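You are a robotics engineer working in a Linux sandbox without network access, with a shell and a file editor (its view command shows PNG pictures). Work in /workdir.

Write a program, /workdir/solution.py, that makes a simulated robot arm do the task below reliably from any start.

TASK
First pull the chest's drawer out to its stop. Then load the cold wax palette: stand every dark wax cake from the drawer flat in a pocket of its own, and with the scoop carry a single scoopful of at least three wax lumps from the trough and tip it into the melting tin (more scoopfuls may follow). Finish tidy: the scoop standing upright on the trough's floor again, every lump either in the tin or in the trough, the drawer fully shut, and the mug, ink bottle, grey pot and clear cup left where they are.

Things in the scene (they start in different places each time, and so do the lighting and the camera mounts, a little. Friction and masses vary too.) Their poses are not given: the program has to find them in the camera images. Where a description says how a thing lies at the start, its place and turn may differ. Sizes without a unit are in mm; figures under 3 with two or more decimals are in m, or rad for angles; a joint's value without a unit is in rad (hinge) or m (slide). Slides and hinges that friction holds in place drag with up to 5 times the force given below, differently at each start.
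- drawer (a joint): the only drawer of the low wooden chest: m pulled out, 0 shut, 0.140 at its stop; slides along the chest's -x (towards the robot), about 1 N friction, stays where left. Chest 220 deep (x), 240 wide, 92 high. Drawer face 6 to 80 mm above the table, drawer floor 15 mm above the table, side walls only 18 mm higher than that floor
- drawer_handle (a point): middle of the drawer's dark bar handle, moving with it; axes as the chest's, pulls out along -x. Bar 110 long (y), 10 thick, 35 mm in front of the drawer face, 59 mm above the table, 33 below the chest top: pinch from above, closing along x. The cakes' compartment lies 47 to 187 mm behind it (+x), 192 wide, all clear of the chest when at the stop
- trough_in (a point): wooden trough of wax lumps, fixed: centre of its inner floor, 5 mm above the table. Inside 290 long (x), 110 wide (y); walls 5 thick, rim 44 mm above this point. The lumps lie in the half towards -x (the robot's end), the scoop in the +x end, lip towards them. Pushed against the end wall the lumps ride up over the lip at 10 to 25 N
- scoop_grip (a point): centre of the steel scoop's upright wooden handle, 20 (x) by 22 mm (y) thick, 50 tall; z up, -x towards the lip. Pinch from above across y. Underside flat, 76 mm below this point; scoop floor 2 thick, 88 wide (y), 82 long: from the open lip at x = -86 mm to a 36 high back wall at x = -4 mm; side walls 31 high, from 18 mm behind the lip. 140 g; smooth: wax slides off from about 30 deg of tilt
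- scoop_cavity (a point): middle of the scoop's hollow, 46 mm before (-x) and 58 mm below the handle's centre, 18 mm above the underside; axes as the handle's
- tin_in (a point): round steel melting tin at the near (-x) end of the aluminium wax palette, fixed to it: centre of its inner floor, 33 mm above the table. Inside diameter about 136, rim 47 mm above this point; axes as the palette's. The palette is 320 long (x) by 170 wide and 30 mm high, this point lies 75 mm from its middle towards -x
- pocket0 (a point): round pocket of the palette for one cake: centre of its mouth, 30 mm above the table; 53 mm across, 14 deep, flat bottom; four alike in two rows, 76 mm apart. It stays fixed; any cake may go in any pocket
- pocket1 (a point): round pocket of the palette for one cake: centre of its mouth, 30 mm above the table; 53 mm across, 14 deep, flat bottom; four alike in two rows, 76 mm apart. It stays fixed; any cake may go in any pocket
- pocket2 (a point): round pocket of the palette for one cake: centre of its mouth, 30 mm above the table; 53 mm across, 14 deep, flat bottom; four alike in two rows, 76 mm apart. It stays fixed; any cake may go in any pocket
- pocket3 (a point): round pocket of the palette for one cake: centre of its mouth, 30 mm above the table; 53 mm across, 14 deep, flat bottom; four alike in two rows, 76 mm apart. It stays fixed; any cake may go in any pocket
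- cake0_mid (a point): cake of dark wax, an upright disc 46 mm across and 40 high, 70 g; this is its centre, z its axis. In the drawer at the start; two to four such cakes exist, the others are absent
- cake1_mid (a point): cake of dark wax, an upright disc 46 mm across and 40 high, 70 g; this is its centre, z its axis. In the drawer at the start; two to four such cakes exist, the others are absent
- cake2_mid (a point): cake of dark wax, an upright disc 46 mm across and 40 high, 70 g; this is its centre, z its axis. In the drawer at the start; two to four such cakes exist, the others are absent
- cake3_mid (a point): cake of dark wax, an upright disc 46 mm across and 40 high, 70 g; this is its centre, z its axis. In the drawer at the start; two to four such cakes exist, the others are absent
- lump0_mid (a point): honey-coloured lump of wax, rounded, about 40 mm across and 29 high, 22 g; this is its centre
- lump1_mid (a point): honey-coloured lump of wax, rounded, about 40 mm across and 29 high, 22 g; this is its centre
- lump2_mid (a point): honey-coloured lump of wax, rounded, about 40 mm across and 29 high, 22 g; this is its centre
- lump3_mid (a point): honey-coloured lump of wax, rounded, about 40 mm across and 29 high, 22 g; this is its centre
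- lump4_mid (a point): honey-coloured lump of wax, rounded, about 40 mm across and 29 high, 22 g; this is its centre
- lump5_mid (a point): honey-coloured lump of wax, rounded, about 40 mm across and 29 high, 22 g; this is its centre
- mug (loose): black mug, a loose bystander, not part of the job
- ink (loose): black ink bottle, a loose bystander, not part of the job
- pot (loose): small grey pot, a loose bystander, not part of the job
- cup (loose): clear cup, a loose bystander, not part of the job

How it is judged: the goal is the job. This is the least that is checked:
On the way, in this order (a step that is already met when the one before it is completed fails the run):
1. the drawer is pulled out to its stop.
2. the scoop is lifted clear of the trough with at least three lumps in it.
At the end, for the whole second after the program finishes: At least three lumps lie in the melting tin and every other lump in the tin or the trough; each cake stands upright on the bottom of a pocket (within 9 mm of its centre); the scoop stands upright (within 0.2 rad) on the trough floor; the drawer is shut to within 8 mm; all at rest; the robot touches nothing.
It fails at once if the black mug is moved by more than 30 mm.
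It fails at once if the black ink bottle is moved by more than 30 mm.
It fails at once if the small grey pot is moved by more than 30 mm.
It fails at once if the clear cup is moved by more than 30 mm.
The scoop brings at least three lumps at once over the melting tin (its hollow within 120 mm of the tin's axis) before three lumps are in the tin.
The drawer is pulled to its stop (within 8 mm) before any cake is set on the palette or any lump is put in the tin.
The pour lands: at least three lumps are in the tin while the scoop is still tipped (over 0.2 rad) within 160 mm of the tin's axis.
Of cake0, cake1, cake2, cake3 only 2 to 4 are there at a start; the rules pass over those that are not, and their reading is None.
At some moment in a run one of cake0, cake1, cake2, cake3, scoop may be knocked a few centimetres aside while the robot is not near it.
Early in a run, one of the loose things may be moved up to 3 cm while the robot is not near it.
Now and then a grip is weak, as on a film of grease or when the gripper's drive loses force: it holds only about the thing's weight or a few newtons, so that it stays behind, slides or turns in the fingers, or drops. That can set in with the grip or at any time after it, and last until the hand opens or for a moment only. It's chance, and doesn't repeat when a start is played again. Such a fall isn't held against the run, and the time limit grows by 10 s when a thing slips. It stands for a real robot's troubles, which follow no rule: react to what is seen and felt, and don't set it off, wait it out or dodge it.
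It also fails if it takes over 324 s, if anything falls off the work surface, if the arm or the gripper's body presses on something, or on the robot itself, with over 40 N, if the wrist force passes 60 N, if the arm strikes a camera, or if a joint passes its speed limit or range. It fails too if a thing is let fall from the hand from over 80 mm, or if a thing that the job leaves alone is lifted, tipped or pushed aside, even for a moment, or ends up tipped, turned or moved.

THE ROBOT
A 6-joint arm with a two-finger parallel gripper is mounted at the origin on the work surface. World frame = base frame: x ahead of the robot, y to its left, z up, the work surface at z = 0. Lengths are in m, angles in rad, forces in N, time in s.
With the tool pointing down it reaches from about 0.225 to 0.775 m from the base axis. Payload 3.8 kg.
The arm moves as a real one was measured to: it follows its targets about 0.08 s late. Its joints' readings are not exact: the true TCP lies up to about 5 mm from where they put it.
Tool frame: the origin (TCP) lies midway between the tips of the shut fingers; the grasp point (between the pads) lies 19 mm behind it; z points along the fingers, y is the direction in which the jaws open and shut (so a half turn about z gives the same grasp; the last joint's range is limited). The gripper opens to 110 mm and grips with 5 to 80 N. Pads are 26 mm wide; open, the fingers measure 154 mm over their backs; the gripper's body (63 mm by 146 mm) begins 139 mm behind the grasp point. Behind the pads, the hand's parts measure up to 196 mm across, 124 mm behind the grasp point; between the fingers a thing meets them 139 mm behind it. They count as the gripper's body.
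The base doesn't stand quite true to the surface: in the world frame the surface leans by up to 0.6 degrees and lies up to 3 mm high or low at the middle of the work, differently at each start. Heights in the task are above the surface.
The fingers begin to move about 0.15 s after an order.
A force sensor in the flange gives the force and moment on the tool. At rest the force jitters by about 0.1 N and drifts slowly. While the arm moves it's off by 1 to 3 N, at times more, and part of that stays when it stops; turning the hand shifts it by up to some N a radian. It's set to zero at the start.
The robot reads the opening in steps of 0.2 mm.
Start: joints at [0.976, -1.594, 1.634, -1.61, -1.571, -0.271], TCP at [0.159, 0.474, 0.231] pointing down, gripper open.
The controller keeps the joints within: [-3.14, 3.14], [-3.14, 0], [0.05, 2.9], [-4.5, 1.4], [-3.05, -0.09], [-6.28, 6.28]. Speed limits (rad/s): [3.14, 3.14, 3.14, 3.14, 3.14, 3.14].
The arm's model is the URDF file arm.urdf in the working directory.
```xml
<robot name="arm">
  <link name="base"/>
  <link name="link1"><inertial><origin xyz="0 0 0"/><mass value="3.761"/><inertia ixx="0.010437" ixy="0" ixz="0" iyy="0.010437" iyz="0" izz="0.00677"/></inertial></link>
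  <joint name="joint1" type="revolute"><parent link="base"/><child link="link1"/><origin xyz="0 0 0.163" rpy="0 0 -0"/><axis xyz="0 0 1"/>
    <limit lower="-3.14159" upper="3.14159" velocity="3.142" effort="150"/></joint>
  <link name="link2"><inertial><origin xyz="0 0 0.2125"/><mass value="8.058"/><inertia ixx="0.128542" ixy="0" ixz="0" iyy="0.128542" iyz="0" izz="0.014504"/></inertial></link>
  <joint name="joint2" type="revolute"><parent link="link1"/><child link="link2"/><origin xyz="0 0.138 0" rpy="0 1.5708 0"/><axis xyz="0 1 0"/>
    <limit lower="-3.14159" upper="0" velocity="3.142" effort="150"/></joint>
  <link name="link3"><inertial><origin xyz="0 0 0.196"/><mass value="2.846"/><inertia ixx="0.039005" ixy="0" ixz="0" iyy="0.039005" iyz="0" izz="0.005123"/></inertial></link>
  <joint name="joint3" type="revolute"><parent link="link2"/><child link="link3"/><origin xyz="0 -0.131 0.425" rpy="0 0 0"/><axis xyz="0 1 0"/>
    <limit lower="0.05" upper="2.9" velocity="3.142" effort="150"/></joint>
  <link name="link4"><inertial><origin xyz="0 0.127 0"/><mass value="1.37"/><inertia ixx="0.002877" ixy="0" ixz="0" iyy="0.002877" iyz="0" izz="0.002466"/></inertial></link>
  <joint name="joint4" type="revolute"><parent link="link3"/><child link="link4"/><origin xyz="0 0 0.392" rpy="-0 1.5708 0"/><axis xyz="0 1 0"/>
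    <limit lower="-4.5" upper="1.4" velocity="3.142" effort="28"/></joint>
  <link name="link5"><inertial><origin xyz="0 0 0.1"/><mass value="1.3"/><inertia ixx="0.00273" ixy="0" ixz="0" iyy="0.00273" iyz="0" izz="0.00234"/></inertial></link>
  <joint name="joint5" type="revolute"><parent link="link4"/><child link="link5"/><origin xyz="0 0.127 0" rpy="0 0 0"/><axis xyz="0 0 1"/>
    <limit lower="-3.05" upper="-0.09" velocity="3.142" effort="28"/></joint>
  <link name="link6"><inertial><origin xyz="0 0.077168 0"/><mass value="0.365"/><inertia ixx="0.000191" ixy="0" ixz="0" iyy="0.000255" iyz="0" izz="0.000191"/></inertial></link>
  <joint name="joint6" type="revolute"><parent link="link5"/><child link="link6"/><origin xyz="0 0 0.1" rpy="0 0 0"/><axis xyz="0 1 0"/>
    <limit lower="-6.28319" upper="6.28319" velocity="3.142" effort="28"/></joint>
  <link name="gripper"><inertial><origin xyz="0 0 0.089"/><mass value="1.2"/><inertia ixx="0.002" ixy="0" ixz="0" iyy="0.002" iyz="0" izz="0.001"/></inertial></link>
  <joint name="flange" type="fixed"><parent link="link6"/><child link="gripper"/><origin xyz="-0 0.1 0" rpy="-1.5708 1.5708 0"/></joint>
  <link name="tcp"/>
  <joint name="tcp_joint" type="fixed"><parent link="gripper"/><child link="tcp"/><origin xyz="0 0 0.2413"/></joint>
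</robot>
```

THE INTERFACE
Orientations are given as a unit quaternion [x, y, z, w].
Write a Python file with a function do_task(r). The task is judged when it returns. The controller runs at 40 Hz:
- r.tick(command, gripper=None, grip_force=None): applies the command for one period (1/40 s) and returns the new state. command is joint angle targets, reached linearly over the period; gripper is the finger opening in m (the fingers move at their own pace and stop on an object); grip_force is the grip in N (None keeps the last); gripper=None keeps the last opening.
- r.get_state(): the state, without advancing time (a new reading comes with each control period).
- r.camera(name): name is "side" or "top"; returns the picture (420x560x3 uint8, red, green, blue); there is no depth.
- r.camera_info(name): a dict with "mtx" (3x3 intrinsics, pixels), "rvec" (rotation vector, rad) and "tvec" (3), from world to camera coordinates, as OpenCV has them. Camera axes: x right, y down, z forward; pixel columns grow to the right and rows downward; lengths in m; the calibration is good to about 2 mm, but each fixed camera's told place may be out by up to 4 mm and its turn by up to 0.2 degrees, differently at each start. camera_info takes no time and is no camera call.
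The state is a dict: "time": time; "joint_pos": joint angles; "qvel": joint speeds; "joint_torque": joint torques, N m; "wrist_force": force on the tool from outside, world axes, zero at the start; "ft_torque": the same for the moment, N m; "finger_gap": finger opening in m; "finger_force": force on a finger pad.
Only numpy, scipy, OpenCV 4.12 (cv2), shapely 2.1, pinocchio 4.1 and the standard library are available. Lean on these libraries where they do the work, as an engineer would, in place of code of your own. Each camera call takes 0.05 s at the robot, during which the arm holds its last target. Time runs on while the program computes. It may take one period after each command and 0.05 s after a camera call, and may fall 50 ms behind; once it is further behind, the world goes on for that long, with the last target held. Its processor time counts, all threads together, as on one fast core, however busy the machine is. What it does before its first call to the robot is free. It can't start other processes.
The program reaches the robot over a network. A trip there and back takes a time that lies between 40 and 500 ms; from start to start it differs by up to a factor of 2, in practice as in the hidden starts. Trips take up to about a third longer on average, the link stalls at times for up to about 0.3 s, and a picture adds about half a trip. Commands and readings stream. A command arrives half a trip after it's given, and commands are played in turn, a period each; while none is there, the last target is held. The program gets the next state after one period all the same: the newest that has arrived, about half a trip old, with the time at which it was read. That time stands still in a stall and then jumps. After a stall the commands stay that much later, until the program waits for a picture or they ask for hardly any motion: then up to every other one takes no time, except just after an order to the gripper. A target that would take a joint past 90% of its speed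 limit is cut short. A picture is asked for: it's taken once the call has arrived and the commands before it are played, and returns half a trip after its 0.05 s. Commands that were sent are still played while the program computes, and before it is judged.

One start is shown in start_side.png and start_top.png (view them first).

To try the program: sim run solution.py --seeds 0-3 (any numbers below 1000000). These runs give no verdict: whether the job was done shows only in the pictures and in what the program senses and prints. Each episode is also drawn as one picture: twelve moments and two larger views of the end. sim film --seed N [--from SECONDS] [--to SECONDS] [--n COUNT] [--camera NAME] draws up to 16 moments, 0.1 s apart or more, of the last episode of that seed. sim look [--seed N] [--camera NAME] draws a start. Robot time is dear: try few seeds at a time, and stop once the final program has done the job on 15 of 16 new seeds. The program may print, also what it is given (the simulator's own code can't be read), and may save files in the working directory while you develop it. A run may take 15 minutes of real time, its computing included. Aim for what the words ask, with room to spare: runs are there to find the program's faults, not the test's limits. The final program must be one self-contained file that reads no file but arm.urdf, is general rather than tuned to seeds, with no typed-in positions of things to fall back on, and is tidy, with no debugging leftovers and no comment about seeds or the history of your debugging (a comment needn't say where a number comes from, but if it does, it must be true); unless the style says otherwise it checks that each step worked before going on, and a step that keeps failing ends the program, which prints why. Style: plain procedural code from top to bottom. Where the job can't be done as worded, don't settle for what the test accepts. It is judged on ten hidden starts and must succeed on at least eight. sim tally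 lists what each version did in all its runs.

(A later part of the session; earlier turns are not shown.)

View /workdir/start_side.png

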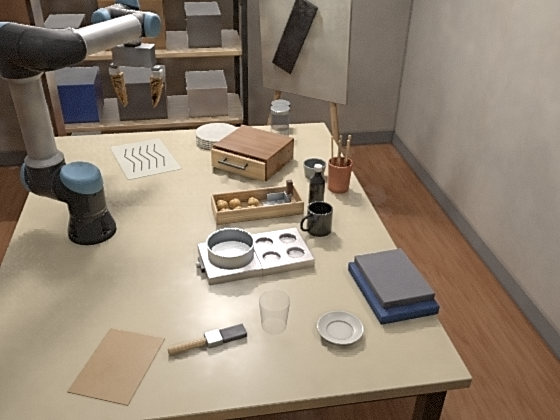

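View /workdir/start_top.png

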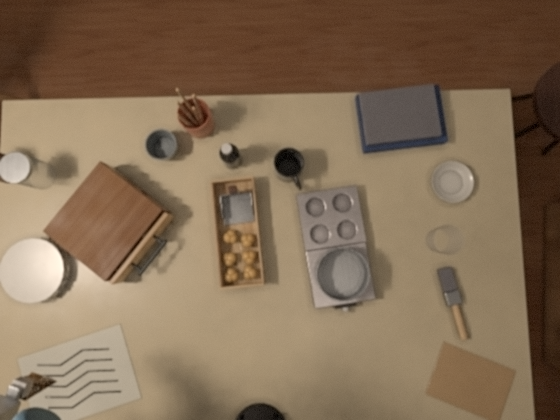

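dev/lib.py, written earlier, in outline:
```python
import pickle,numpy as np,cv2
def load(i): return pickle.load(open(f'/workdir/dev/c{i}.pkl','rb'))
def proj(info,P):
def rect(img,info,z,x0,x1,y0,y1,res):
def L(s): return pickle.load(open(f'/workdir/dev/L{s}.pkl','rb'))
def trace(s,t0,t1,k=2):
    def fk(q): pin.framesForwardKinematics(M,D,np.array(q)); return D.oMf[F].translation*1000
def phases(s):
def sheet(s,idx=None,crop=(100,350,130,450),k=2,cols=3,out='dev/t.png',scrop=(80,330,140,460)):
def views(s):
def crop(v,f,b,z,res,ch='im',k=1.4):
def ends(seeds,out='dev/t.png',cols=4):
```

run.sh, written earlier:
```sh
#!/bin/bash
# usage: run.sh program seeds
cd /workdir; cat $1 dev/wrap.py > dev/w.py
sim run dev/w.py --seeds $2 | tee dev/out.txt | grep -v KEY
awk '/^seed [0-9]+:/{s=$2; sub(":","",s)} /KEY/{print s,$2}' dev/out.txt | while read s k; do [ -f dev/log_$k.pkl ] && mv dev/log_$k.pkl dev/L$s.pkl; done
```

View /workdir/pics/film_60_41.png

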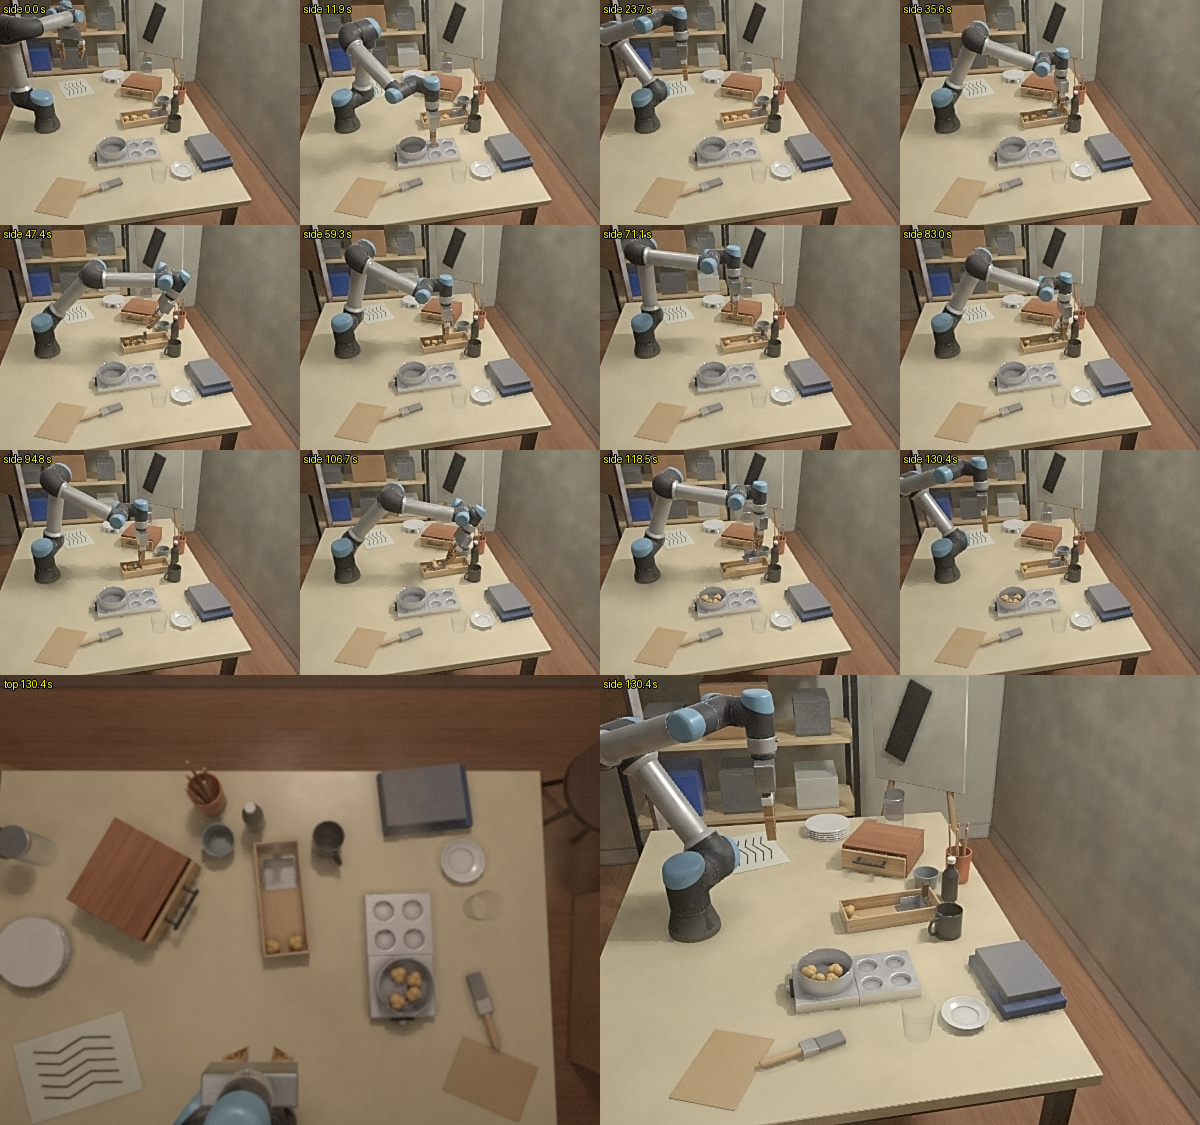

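```bash
cd /workdir && cat > dev/stage.py <<'E'

def do_task(r):
    start_arm(r); view = take_view(r); scene = survey(view); calibrate(r, scene)
    scene.update(filled=[], cakes=[])
    try:
        view = look(r)
        for spot, z in ((scene['clear'], 0.0), (to_world(scene['palette'], POCKETS[1]+[0.004,0.01]), PALETTE_TOP)):
            for xy in sorted(find_lumps(view, scene), key=lambda p: -to_local(scene['trough'], p)[0]):
                _, yaw = roomiest_yaw(obstacles(view, scene, xy), xy, 0.008, 0.0)
                if pick(r, xy, 0.034, 0.008, yaw, LUMP_WIDTHS): break
                view = look(r)
            go_over(r, to_arm(spot, z + 0.015), 0.0); let_go(r); view = look(r)
        print('staged', arm['state']['time'])
        load_tin(r, scene, view)
    except RuntimeError as e: print('stopped', e)
E
cat > dev/stage2.py <<'E'

def do_task(r):
    start_arm(r); view = take_view(r); scene = survey(view); calibrate(r, scene)
    scene.update(filled=[], cakes=[])
    try:
        view = look(r)
        grasp_scoop(r, scene, find_scoop(view, scene))
        go_over(r, to_arm(scene['clear']+[0.03,0], SCOOP_TIP_Z + 0.01), 0.9); feel(r, DOWN, 0.02); release_scoop(r)
        print('staged', arm['state']['time'])
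        load_tin(r, scene, look(r))
    except RuntimeError as e: print('stopped', e)
E
cat solution.py dev/stage.py > dev/a.py; dev/run.sh dev/a.py 40; cat solution.py dev/stage2.py > dev/a.py; dev/run.sh dev/a.py 42
```

```text
seed 40: stopped at 37.38 s: the force at the wrist passed 60 N (37.38 s, 0.83 s of it while the program computed)
  peaks (forces smoothed over 0.04 s; joint_speed as a share of its limit): {'wrist_N': 63.65, 'joint_speed': 0.5}
  printed:
    no firm grip
    no firm grip
seed 40 drawn, picture: /workdir/pics/film_61_40.png
1 run
seed 42: ran (129.01 s, 0.89 s of it while the program computed)
  peaks (forces smoothed over 0.04 s; joint_speed as a share of its limit): {'wrist_N': 33.47, 'joint_speed': 0.69}
  printed:
    staged 37.6
    standing the scoop in the trough anew
    no firm grip on the scoop
    3 lumps in the scoop
    3 lumps in the tin, 3 in the trough
seed 42 drawn, picture: /workdir/pics/film_62_42.png
1 run
```

```bash
cd /workdir && PYTHONPATH=dev:. python -c "
from lib import *
phases(40); trace(40,26,38,6); trace(40,36.8,38,1)
"; sim tally | tail -4
```

View /workdir/pics/film_61_40.png

```text
version 21, dev/w.py: 1 runs, on seeds 41; peak wrist force 38 N, highest fall 63 mm, largest shift of a thing to be left alone 0 mm
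version 22, dev/w.py: 1 runs, on seeds 40; peak wrist force 64 N, highest fall 0 mm, largest shift of a thing to be left alone 0 mm
version 23, dev/w.py: 1 runs, on seeds 42; peak wrist force 34 N, highest fall 54 mm, largest shift of a thing to be left alone 0 mm
The program as it stands hasn't run.
Traceback (most recent call last):
  File "<string>", line 2, in <module>
    from lib import *
  File "/workdir/dev/lib.py", line 1, in <module>
    import pickle,numpy as np,cv2
ModuleNotFoundError: No module named 'cv2'
```

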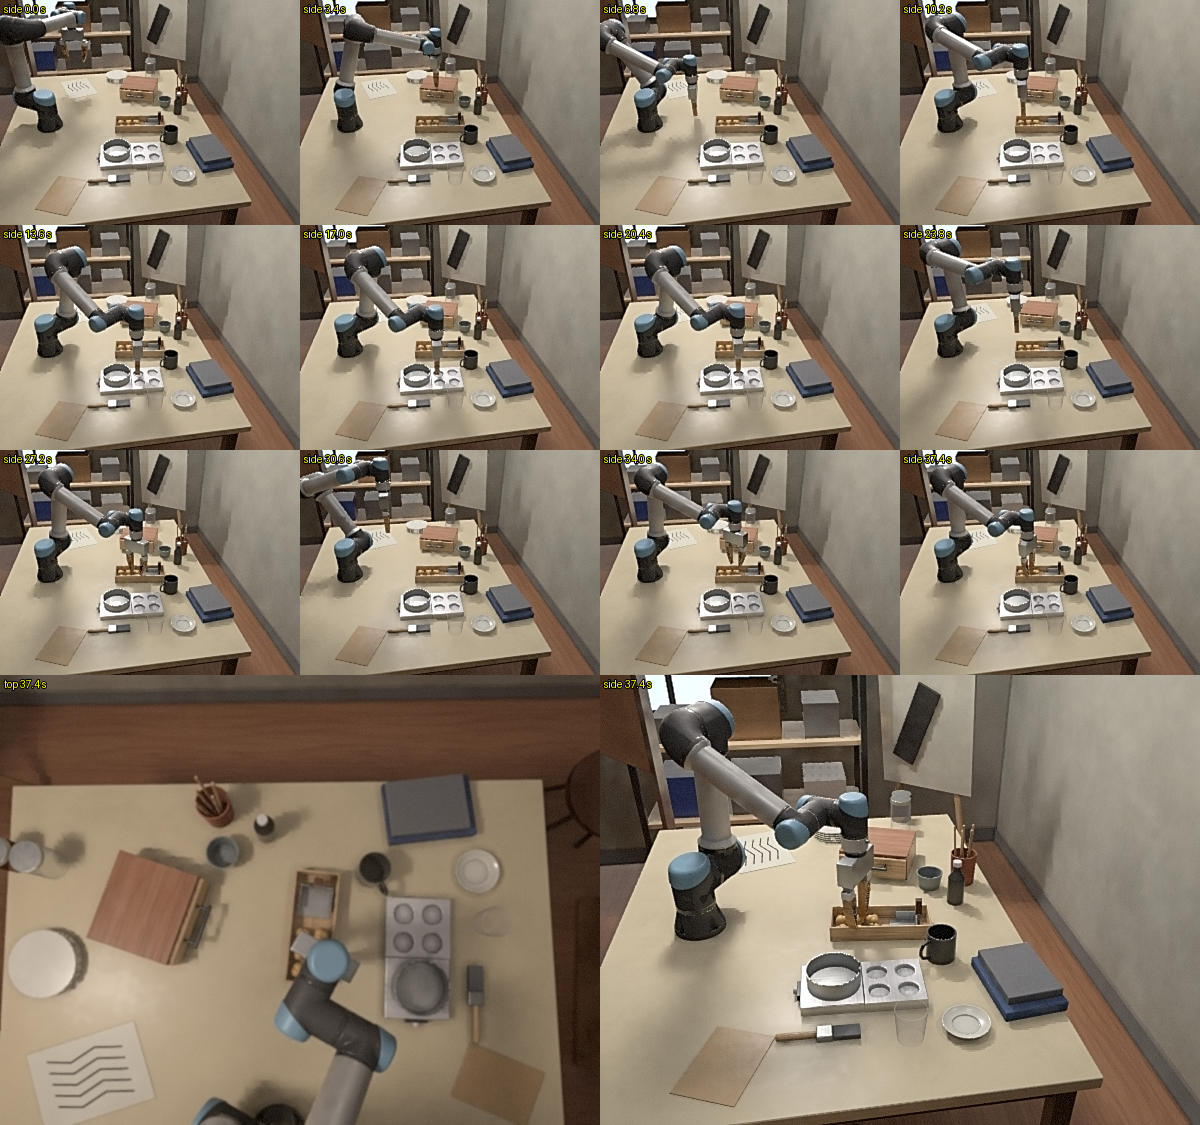

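```bash
cd /workdir && echo $PYTHONPATH; head -3 dev/t9.py; ls -t dev | head -20; cat > dev/q.py <<'E'
import sys; sys.path[:0]=['/workdir','/workdir/dev']
from lib import *
phases(40); trace(40,26,38,8); trace(40,36.8,38,1)
E
python dev/q.py
```

```text
import sys,time;sys.path.insert(0,'dev');sys.path.insert(0,'.')
from lib import *
from solution import *
out.txt
L42.pkl
w.py
a.py
stage2.py
stage.py
L41.pkl
p.py
t.png
L40.pkl
t13.py
s.png
t12.py
t11.py
L43.pkl
inj_scoop.py
t9.py
t8.py
L37.pkl
L35.pkl
0.8 tick<touch_level | 0.9 tick<go_over | 2.8 tick<settle | 3.2 tick<feel | 4.5 tick<touch_level | 4.5 tick<rise | 4.9 tick<go_over | 6.7 tick<settle | 7.1 tick<feel | 8.5 tick<touch_level | 8.6 tick<rise | 9.2 tick<go_over | 11.2 tick<settle | 11.7 tick<feel | 13.0 tick<calibrate | 13.2 tick<settle | 13.6 tick<feel | 15.7 tick<calibrate | 16.0 tick<settle | 16.4 tick<feel | 17.8 tick<calibrate | 18.2 tick<settle | 18.6 tick<feel | 20.2 tick<calibrate | 20.6 tick<settle | 21.0 tick<feel | 22.3 tick<calibrate | 22.5 tick<rise | 23.1 tick<look | 25.0 tick<grasp_scoop | 25.0 tick<go_over | 26.8 tick<settle | 27.3 tick<feel | 32.1 tick<settle | 32.4 tick<set_jaws | 33.6 tick<fill_scoop | 34.0 tick<settle | 34.6 tick<feel | 35.3 tick<settle | 35.6 tick<slide | 45.3 tick<fill_scoop | 45.4 tick<settle | 45.7 tick<move_part | 48.9 tick<settle | 49.6 tick<pour | 50.1 tick<move_part | 54.8 tick<pour | 55.6 tick<move_part | 57.2 tick<go_over | 59.1 tick<settle | 59.5 tick<feel | 65.2 tick<set_jaws | 66.1 tick<release_scoop | 66.7 tick<rise | 67.0 tick<look | 
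26.02 [592.7 -92.7 188.5] [517.8 -72.3 211.4] [ 0.  -1.1 -0.3] 55.9 0.0 tick<move<go_over<grasp_scoop
26.22 [ 642.6 -106.4  173.5] [600.8 -95.  185.9] [ 1.6 -0.9 -0.8] 55.9 0.0 tick<move<go_over<grasp_scoop
26.42 [ 654.2 -109.6  170. ] [ 645.2 -107.2  172.2] [ 0.9 -1.  -0.1] 55.9 0.0 tick<move<go_over<grasp_scoop
26.62 [ 654.2 -109.6  143.7] [ 654.2 -109.7  169.6] [-0.2 -0.2  1.1] 55.9 0.0 tick<move<go_over<grasp_scoop
26.82 [ 654.2 -109.6  117.5] [ 654.6 -109.7  137.4] [ 1.4 -0.7 -0.9] 55.9 0.0 tick<settle<feel<grasp_scoop
27.02 [ 654.2 -109.6  117.5] [ 654.  -109.6  117.1] [ 0.3 -1.2 -0.2] 55.9 0.0 tick<settle<feel<grasp_scoop
27.22 [ 654.2 -109.6  117.5] [ 654.2 -109.6  117.5] [-0.2 -1.1 -0.1] 55.9 0.0 tick<settle<feel<grasp_scoop
27.42 [ 654.2 -109.6  115.6] [ 654.3 -109.6  117.4] [ 0.2 -0.8 -0.1] 55.9 0.0 tick<step_to<feel<grasp_scoop
27.62 [ 654.2 -109.6  113.4] [ 654.2 -109.6  115.3] [ 0.4 -1.   0.2] 55.9 0.0 tick<step_to<feel<grasp_scoop
27.82 [ 654.2 -109.6  111.2] [ 654.2 -109.6  113.1] [ 0.3 -1.1  0.4] 55.9 0.0 tick<step_to<feel<grasp_scoop
28.02 [ 654.2 -109.6  109. ] [ 654.2 -109.6  110.9] [ 0.3 -0.7  0.4] 55.9 0.0 tick<step_to<feel<grasp_scoop
28.22 [ 654.2 -109.6  106.8] [ 654.2 -109.6  108.7] [ 0.7 -0.5  0.1] 55.9 0.0 tick<step_to<feel<grasp_scoop
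28.42 [ 654.2 -109.6  104.6] [ 654.2 -109.6  106.5] [-0.2 -0.8  0. ] 55.9 0.0 tick<step_to<feel<grasp_scoop
28.62 [ 654.2 -109.6  102.4] [ 654.2 -109.6  104.3] [-0.1 -0.8  0.8] 55.9 0.0 tick<step_to<feel<grasp_scoop
28.82 [ 654.2 -109.6  100.2] [ 654.3 -109.6  102.1] [-0.4 -0.3  0.1] 55.9 0.0 tick<step_to<feel<grasp_scoop
29.02 [ 654.2 -109.6   98. ] [ 654.2 -109.6   99.9] [0.1 0.1 0.3] 55.9 0.0 tick<step_to<feel<grasp_scoop
29.22 [ 654.2 -109.6   95.8] [ 654.2 -109.6   97.7] [ 0.8 -1.1  0.5] 55.9 0.0 tick<step_to<feel<grasp_scoop
29.42 [ 654.2 -109.6   93.6] [ 654.2 -109.6   95.5] [-0.2 -0.6  0.2] 55.9 0.0 tick<step_to<feel<grasp_scoop
29.62 [ 654.2 -109.6   91.4] [ 654.3 -109.6   93.3] [ 0.3 -0.9  1.1] 55.9 0.0 tick<step_to<feel<grasp_scoop
29.82 [ 654.2 -109.6   89.2] [ 654.2 -109.6   91.1] [ 0.6 -0.7  0.7] 55.9 0.0 tick<step_to<feel<grasp_scoop
30.02 [ 654.2 -109.6   87. ] [ 654.3 -109.6   88.9] [-0.2 -0.8  0.4] 55.9 0.0 tick<step_to<feel<grasp_scoop
30.22 [ 654.2 -109.6   84.8] [ 654.2 -109.6   86.7] [ 0.2 -0.9 -0. ] 55.9 0.0 tick<step_to<feel<grasp_scoop
30.42 [ 654.2 -109.6   82.6] [ 654.2 -109.6   84.5] [ 0.5 -1.   0.3] 55.9 0.0 tick<step_to<feel<grasp_scoop
30.62 [ 654.2 -109.6   80.4] [ 654.2 -109.6   82.3] [ 0.3 -0.2  0.2] 55.9 0.0 tick<step_to<feel<grasp_scoop
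30.82 [ 654.2 -109.6   78.2] [ 654.2 -109.6   80.1] [ 0.1 -0.6  0.1] 55.9 0.0 tick<step_to<feel<grasp_scoop
31.02 [ 654.2 -109.6   76. ] [ 654.2 -109.6   77.9] [-0.2 -0.6  0.4] 55.9 0.0 tick<step_to<feel<grasp_scoop
31.22 [ 654.2 -109.6   73.8] [ 654.2 -109.6   75.7] [ 0.2 -0.8 -0.3] 55.9 0.0 tick<step_to<feel<grasp_scoop
31.42 [ 654.2 -109.6   71.6] [ 654.2 -109.6   73.5] [ 0.5 -0.5  0.4] 55.9 0.0 tick<step_to<feel<grasp_scoop
31.62 [ 654.2 -109.6   69.4] [ 654.2 -109.6   71.3] [ 0.5 -0.7  0.7] 55.9 0.0 tick<step_to<feel<grasp_scoop
31.82 [ 654.2 -109.6   67.2] [ 654.2 -109.6   69.1] [ 0.  -0.2  0.2] 55.9 0.0 tick<step_to<feel<grasp_scoop
32.02 [ 654.2 -109.6   65. ] [ 654.2 -109.6   66.9] [ 0.4 -0.2  0.5] 55.9 0.0 tick<step_to<feel<grasp_scoop
32.22 [ 654.2 -109.6   64.5] [ 654.2 -109.6   64.7] [0.4 0.1 0.2] 55.9 0.0 tick<settle<feel<grasp_scoop
32.42 [ 654.2 -109.6   64.5] [ 654.2 -109.6   64.5] [ 0.3 -0.   0.4] 55.9 0.0 tick<set_jaws<grasp_scoop<scoop_once
32.62 [ 654.2 -109.6   64.5] [ 654.2 -109.6   64.5] [ 0.3 -0.   0.6] 55.6 0.0 tick<set_jaws<grasp_scoop<scoop_once
32.82 [ 654.2 -109.6   64.5] [ 654.2 -109.6   64.5] [ 0.5 -0.2  0.8] 45.2 0.0 tick<set_jaws<grasp_scoop<scoop_once
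33.02 [ 654.2 -109.6   64.5] [ 654.2 -109.6   64.5] [ 0.3 -0.   0.4] 33.2 0.0 tick<set_jaws<grasp_scoop<scoop_once
33.22 [ 654.2 -109.6   64.5] [ 654.3 -109.6   64.5] [ 0.3 -0.3  0.8] 21.4 8.9 tick<set_jaws<grasp_scoop<scoop_once
33.42 [ 654.2 -109.6   64.5] [ 654.3 -109.7   64.5] [0.  0.1 1. ] 19.8 75.1 tick<set_jaws<grasp_scoop<scoop_once
33.62 [ 654.2 -109.6   64.6] [ 654.3 -109.7   64.5] [ 0.3 -0.2  1. ] 19.8 75.1 tick<move<move_by<fill_scoop
33.82 [ 654.7 -109.4   68.6] [ 654.1 -109.6   65.2] [ 0.3 -0.1 -2.1] 19.8 75.1 tick<move<fill_scoop<scoop_once
34.02 [ 660.5 -106.7   69.5] [ 655.8 -108.9   68.7] [-0.6 -1.2 -0.7] 19.8 75.1 tick<settle<fill_scoop<scoop_once
34.22 [ 660.5 -106.7   69.5] [ 660.4 -106.7   69.3] [-0.1 -0.7 -0.6] 19.8 75.1 tick<settle<fill_scoop<scoop_once
34.42 [ 660.5 -106.7   69.5] [ 660.4 -106.7   69.3] [ 0.  -0.7 -0.6] 19.8 75.1 tick<settle<feel<fill_scoop
34.62 [ 660.5 -106.7   69.2] [ 660.4 -106.7   69.3] [ 0.  -0.9 -0.7] 19.8 75.1 tick<step_to<feel<fill_scoop
34.82 [ 660.5 -106.7   67. ] [ 660.4 -106.7   68.8] [-0.2 -1.4 -0.5] 19.8 75.1 tick<step_to<feel<fill_scoop
35.02 [ 660.5 -106.7   64.8] [ 660.4 -106.7   66.6] [ 0.4 -0.5 -0.8] 19.8 75.1 tick<step_to<feel<fill_scoop
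35.22 [ 660.5 -106.7   62.6] [ 660.5 -106.7   64.4] [-0.1  1.1  5.6] 19.8 75.1 tick<step_to<feel<fill_scoop
35.42 [ 660.5 -106.7   64.7] [ 660.6 -106.7   64.5] [-1.  -0.   2.3] 19.8 75.1 tick<settle<fill_scoop<scoop_once
35.62 [ 659.7 -106.6   64.7] [ 660.4 -106.7   64.6] [ 0.4 -0.2 -0.8] 19.8 75.1 tick<step_to<slide<fill_scoop
35.82 [ 653.8 -106.    64.7] [ 658.8 -106.6   64.5] [ 0.6 -0.2 -0.2] 19.8 75.1 tick<step_to<slide<fill_scoop
36.02 [ 647.8 -105.3   64.6] [ 652.9 -105.8   64.5] [ 0.8 -1.2 -1.2] 19.8 75.1 tick<step_to<slide<fill_scoop
36.22 [ 641.8 -104.6   64.5] [ 647.  -105.2   64.5] [ 0.8 -0.4 -0.5] 19.8 75.1 tick<step_to<slide<fill_scoop
36.42 [ 635.9 -103.9   64.5] [ 641.1 -104.5   64.5] [ 1.3 -0.6 -0.4] 19.8 75.1 tick<step_to<slide<fill_scoop
36.62 [ 629.9 -103.2   64.4] [ 635.2 -103.9   64.5] [ 1.  -0.9  0.3] 19.8 75.1 tick<step_to<slide<fill_scoop
36.82 [ 624.  -102.6   64.4] [ 629.2 -103.2   64.5] [ 1.  -1.5  0. ] 19.8 75.1 tick<step_to<slide<fill_scoop
37.02 [ 618.  -101.9   64.4] [ 623.3 -102.5   64.5] [ 1.9 -0.4  0.4] 19.8 75.1 tick<step_to<slide<fill_scoop
37.22 [ 612.  -101.2   64.3] [ 617.4 -101.9   64.5] [ 1.1 -0.5  0.3] 19.8 75.1 tick<step_to<slide<fill_scoop
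37.42 [ 606.1 -100.5   64.3] [ 611.4 -101.2   64.5] [ 1.8 -0.7  0.9] 19.8 75.1 tick<step_to<slide<fill_scoop
37.62 [ 603.2 -100.2   64.3] [ 605.5 -100.5   64.5] [ 1.9 -0.3  1.4] 19.8 75.1 tick<step_to<slide<fill_scoop
37.82 [600.6 -99.9  64.3] [ 603.1 -100.2   64.5] [ 1.6 -0.4  1.4] 19.8 75.1 tick<step_to<slide<fill_scoop
36.82 [ 624.  -102.6   64.4] [ 629.2 -103.2   64.5] [ 1.  -1.5  0. ] 19.8 75.1 tick<step_to<slide<fill_scoop
36.84 [ 623.2 -102.5   64.4] [ 628.5 -103.1   64.5] [ 1.2 -1.7  0. ] 19.8 75.1 tick<step_to<slide<fill_scoop
36.87 [ 622.5 -102.4   64.4] [ 627.8 -103.    64.5] [ 1.2 -1.1  0.2] 19.8 75.1 tick<step_to<slide<fill_scoop
36.89 [ 621.7 -102.3   64.4] [ 627.  -102.9   64.5] [ 1.  -0.9  0.4] 19.8 75.1 tick<step_to<slide<fill_scoop
36.92 [ 621.  -102.2   64.4] [ 626.3 -102.8   64.5] [ 1.3 -0.8 -0.3] 19.8 75.1 tick<step_to<slide<fill_scoop
36.94 [ 620.2 -102.1   64.4] [ 625.5 -102.8   64.5] [ 1.5 -1.   0.4] 19.8 75.1 tick<step_to<slide<fill_scoop
36.97 [ 619.5 -102.1   64.4] [ 624.8 -102.7   64.5] [ 1.5 -0.6  0.1] 19.8 75.1 tick<step_to<slide<fill_scoop
36.99 [ 618.7 -102.    64.4] [ 624.  -102.6   64.5] [ 1.4 -0.7  0. ] 19.8 75.1 tick<step_to<slide<fill_scoop
37.02 [ 618.  -101.9   64.4] [ 623.3 -102.5   64.5] [ 1.9 -0.4  0.4] 19.8 75.1 tick<step_to<slide<fill_scoop
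37.04 [ 617.3 -101.8   64.4] [ 622.6 -102.4   64.5] [ 1.4 -0.3  0.7] 19.8 75.1 tick<step_to<slide<fill_scoop
37.07 [ 616.5 -101.7   64.4] [ 621.8 -102.4   64.5] [ 1.3 -0.6  0.8] 19.8 75.1 tick<step_to<slide<fill_scoop
37.09 [ 615.8 -101.6   64.3] [ 621.1 -102.3   64.5] [ 1.5 -0.2  0.7] 19.8 75.1 tick<step_to<slide<fill_scoop
37.12 [ 615.  -101.6   64.3] [ 620.3 -102.2   64.5] [ 1.4 -0.8  0.6] 19.8 75.1 tick<step_to<slide<fill_scoop
37.14 [ 614.3 -101.5   64.3] [ 619.6 -102.1   64.5] [ 1.7 -1.   1.2] 19.8 75.1 tick<step_to<slide<fill_scoop
37.17 [ 613.5 -101.4   64.3] [ 618.9 -102.    64.5] [ 1.1 -1.   0.7] 19.8 75.1 tick<step_to<slide<fill_scoop
37.19 [ 612.8 -101.3   64.3] [ 618.1 -101.9   64.5] [ 1.1 -0.7  0.7] 19.8 75.1 tick<step_to<slide<fill_scoop
37.22 [ 612.  -101.2   64.3] [ 617.4 -101.9   64.5] [ 1.1 -0.5  0.3] 19.8 75.1 tick<step_to<slide<fill_scoop
37.24 [ 611.3 -101.1   64.3] [ 616.6 -101.8   64.5] [ 1.  -0.6  0.2] 19.8 75.1 tick<step_to<slide<fill_scoop
37.27 [ 610.5 -101.    64.3] [ 615.9 -101.7   64.5] [ 1.5 -0.6  0.6] 19.8 75.1 tick<step_to<slide<fill_scoop
37.29 [ 609.8 -101.    64.3] [ 615.1 -101.6   64.5] [ 2.2 -0.8  0.8] 19.8 75.1 tick<step_to<slide<fill_scoop
37.32 [ 609.1 -100.9   64.3] [ 614.4 -101.5   64.5] [ 1.9 -0.5  0.2] 19.8 75.1 tick<step_to<slide<fill_scoop
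37.34 [ 608.3 -100.8   64.3] [ 613.7 -101.4   64.5] [ 2.2 -1.1  0.4] 19.8 75.1 tick<step_to<slide<fill_scoop
37.37 [ 607.6 -100.7   64.3] [ 612.9 -101.3   64.5] [ 1.8 -0.8  0.7] 19.8 75.1 tick<step_to<slide<fill_scoop
37.39 [ 606.8 -100.6   64.3] [ 612.2 -101.3   64.5] [ 2.  -0.7  0.9] 19.8 75.1 tick<step_to<slide<fill_scoop
37.42 [ 606.1 -100.5   64.3] [ 611.4 -101.2   64.5] [ 1.8 -0.7  0.9] 19.8 75.1 tick<step_to<slide<fill_scoop
37.44 [ 605.3 -100.5   64.3] [ 610.7 -101.1   64.5] [ 1.4 -0.7  1. ] 19.8 75.1 tick<step_to<slide<fill_scoop
37.47 [ 604.6 -100.4   64.3] [ 610.  -101.    64.5] [ 1.9 -1.1  1.1] 19.8 75.1 tick<step_to<slide<fill_scoop
37.49 [ 603.8 -100.3   64.3] [ 609.2 -100.9   64.5] [ 1.4 -1.   1.4] 19.8 75.1 tick<step_to<slide<fill_scoop
37.52 [ 603.8 -100.3   64.3] [ 608.5 -100.9   64.5] [ 2.  -0.5  1.4] 19.8 75.1 tick<step_to<slide<fill_scoop
37.54 [ 603.8 -100.3   64.3] [ 607.7 -100.8   64.5] [ 1.4 -0.6  1.1] 19.8 75.1 tick<step_to<slide<fill_scoop
37.57 [ 603.8 -100.3   64.3] [ 607.  -100.7   64.5] [ 1.5 -0.7  1. ] 19.8 75.1 tick<step_to<slide<fill_scoop
37.59 [ 603.5 -100.2   64.3] [ 606.3 -100.6   64.5] [2.2 0.1 1.6] 19.8 75.1 tick<step_to<slide<fill_scoop
37.62 [ 603.2 -100.2   64.3] [ 605.5 -100.5   64.5] [ 1.9 -0.3  1.4] 19.8 75.1 tick<step_to<slide<fill_scoop
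37.64 [ 602.9 -100.2   64.3] [ 604.9 -100.4   64.5] [ 0.9 -0.3  0.9] 19.8 75.1 tick<step_to<slide<fill_scoop
37.67 [ 602.5 -100.1   64.3] [ 604.5 -100.4   64.5] [ 1.2 -0.   1.6] 19.8 75.1 tick<step_to<slide<fill_scoop
37.69 [ 602.2 -100.1   64.3] [ 604.2 -100.4   64.5] [ 1.6 -0.2  1.7] 19.8 75.1 tick<step_to<slide<fill_scoop
37.72 [ 601.9 -100.1   64.3] [ 604.1 -100.3   64.5] [ 2.3 -0.3  1.4] 19.8 75.1 tick<step_to<slide<fill_scoop
37.74 [ 601.6 -100.    64.3] [ 603.9 -100.3   64.6] [ 2.2 -0.7  0.9] 19.8 75.1 tick<step_to<slide<fill_scoop
37.77 [ 601.3 -100.    64.3] [ 603.7 -100.3   64.5] [ 2.3 -0.3  1.2] 19.8 75.1 tick<step_to<slide<fill_scoop
37.79 [600.9 -99.9  64.3] [ 603.4 -100.3   64.5] [ 2.1 -0.3  1.3] 19.8 75.1 tick<step_to<slide<fill_scoop
37.82 [600.6 -99.9  64.3] [ 603.1 -100.2   64.5] [ 1.6 -0.4  1.4] 19.8 75.1 tick<step_to<slide<fill_scoop
37.84 [600.3 -99.9  64.3] [ 602.8 -100.2   64.5] [ 1.7 -0.2  1.8] 19.8 75.1 tick<step_to<slide<fill_scoop
37.87 [600.  -99.8  64.3] [ 602.5 -100.2   64.5] [ 2.2 -0.   1.8] 19.8 75.1 tick<step_to<slide<fill_scoop
37.89 [599.6 -99.8  64.3] [ 602.2 -100.1   64.5] [ 2.1 -0.4  1.9] 19.8 75.1 tick<step_to<slide<fill_scoop
37.92 [599.3 -99.7  64.3] [ 601.8 -100.1   64.5] [ 2.2 -0.1  1.8] 19.8 75.1 tick<step_to<slide<fill_scoop
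37.94 [599.  -99.7  64.3] [ 601.5 -100.1   64.5] [ 2.3 -0.2  2.1] 19.8 75.1 tick<step_to<slide<fill_scoop
37.97 [598.7 -99.7  64.3] [ 601.2 -100.    64.5] [ 2.  -0.3  2.1] 19.8 75.1 tick<step_to<slide<fill_scoop
37.99 [598.4 -99.6  64.3] [ 600.9 -100.    64.5] [ 2.3 -0.1  2. ] 19.8 75.1 tick<step_to<slide<fill_scoop
```

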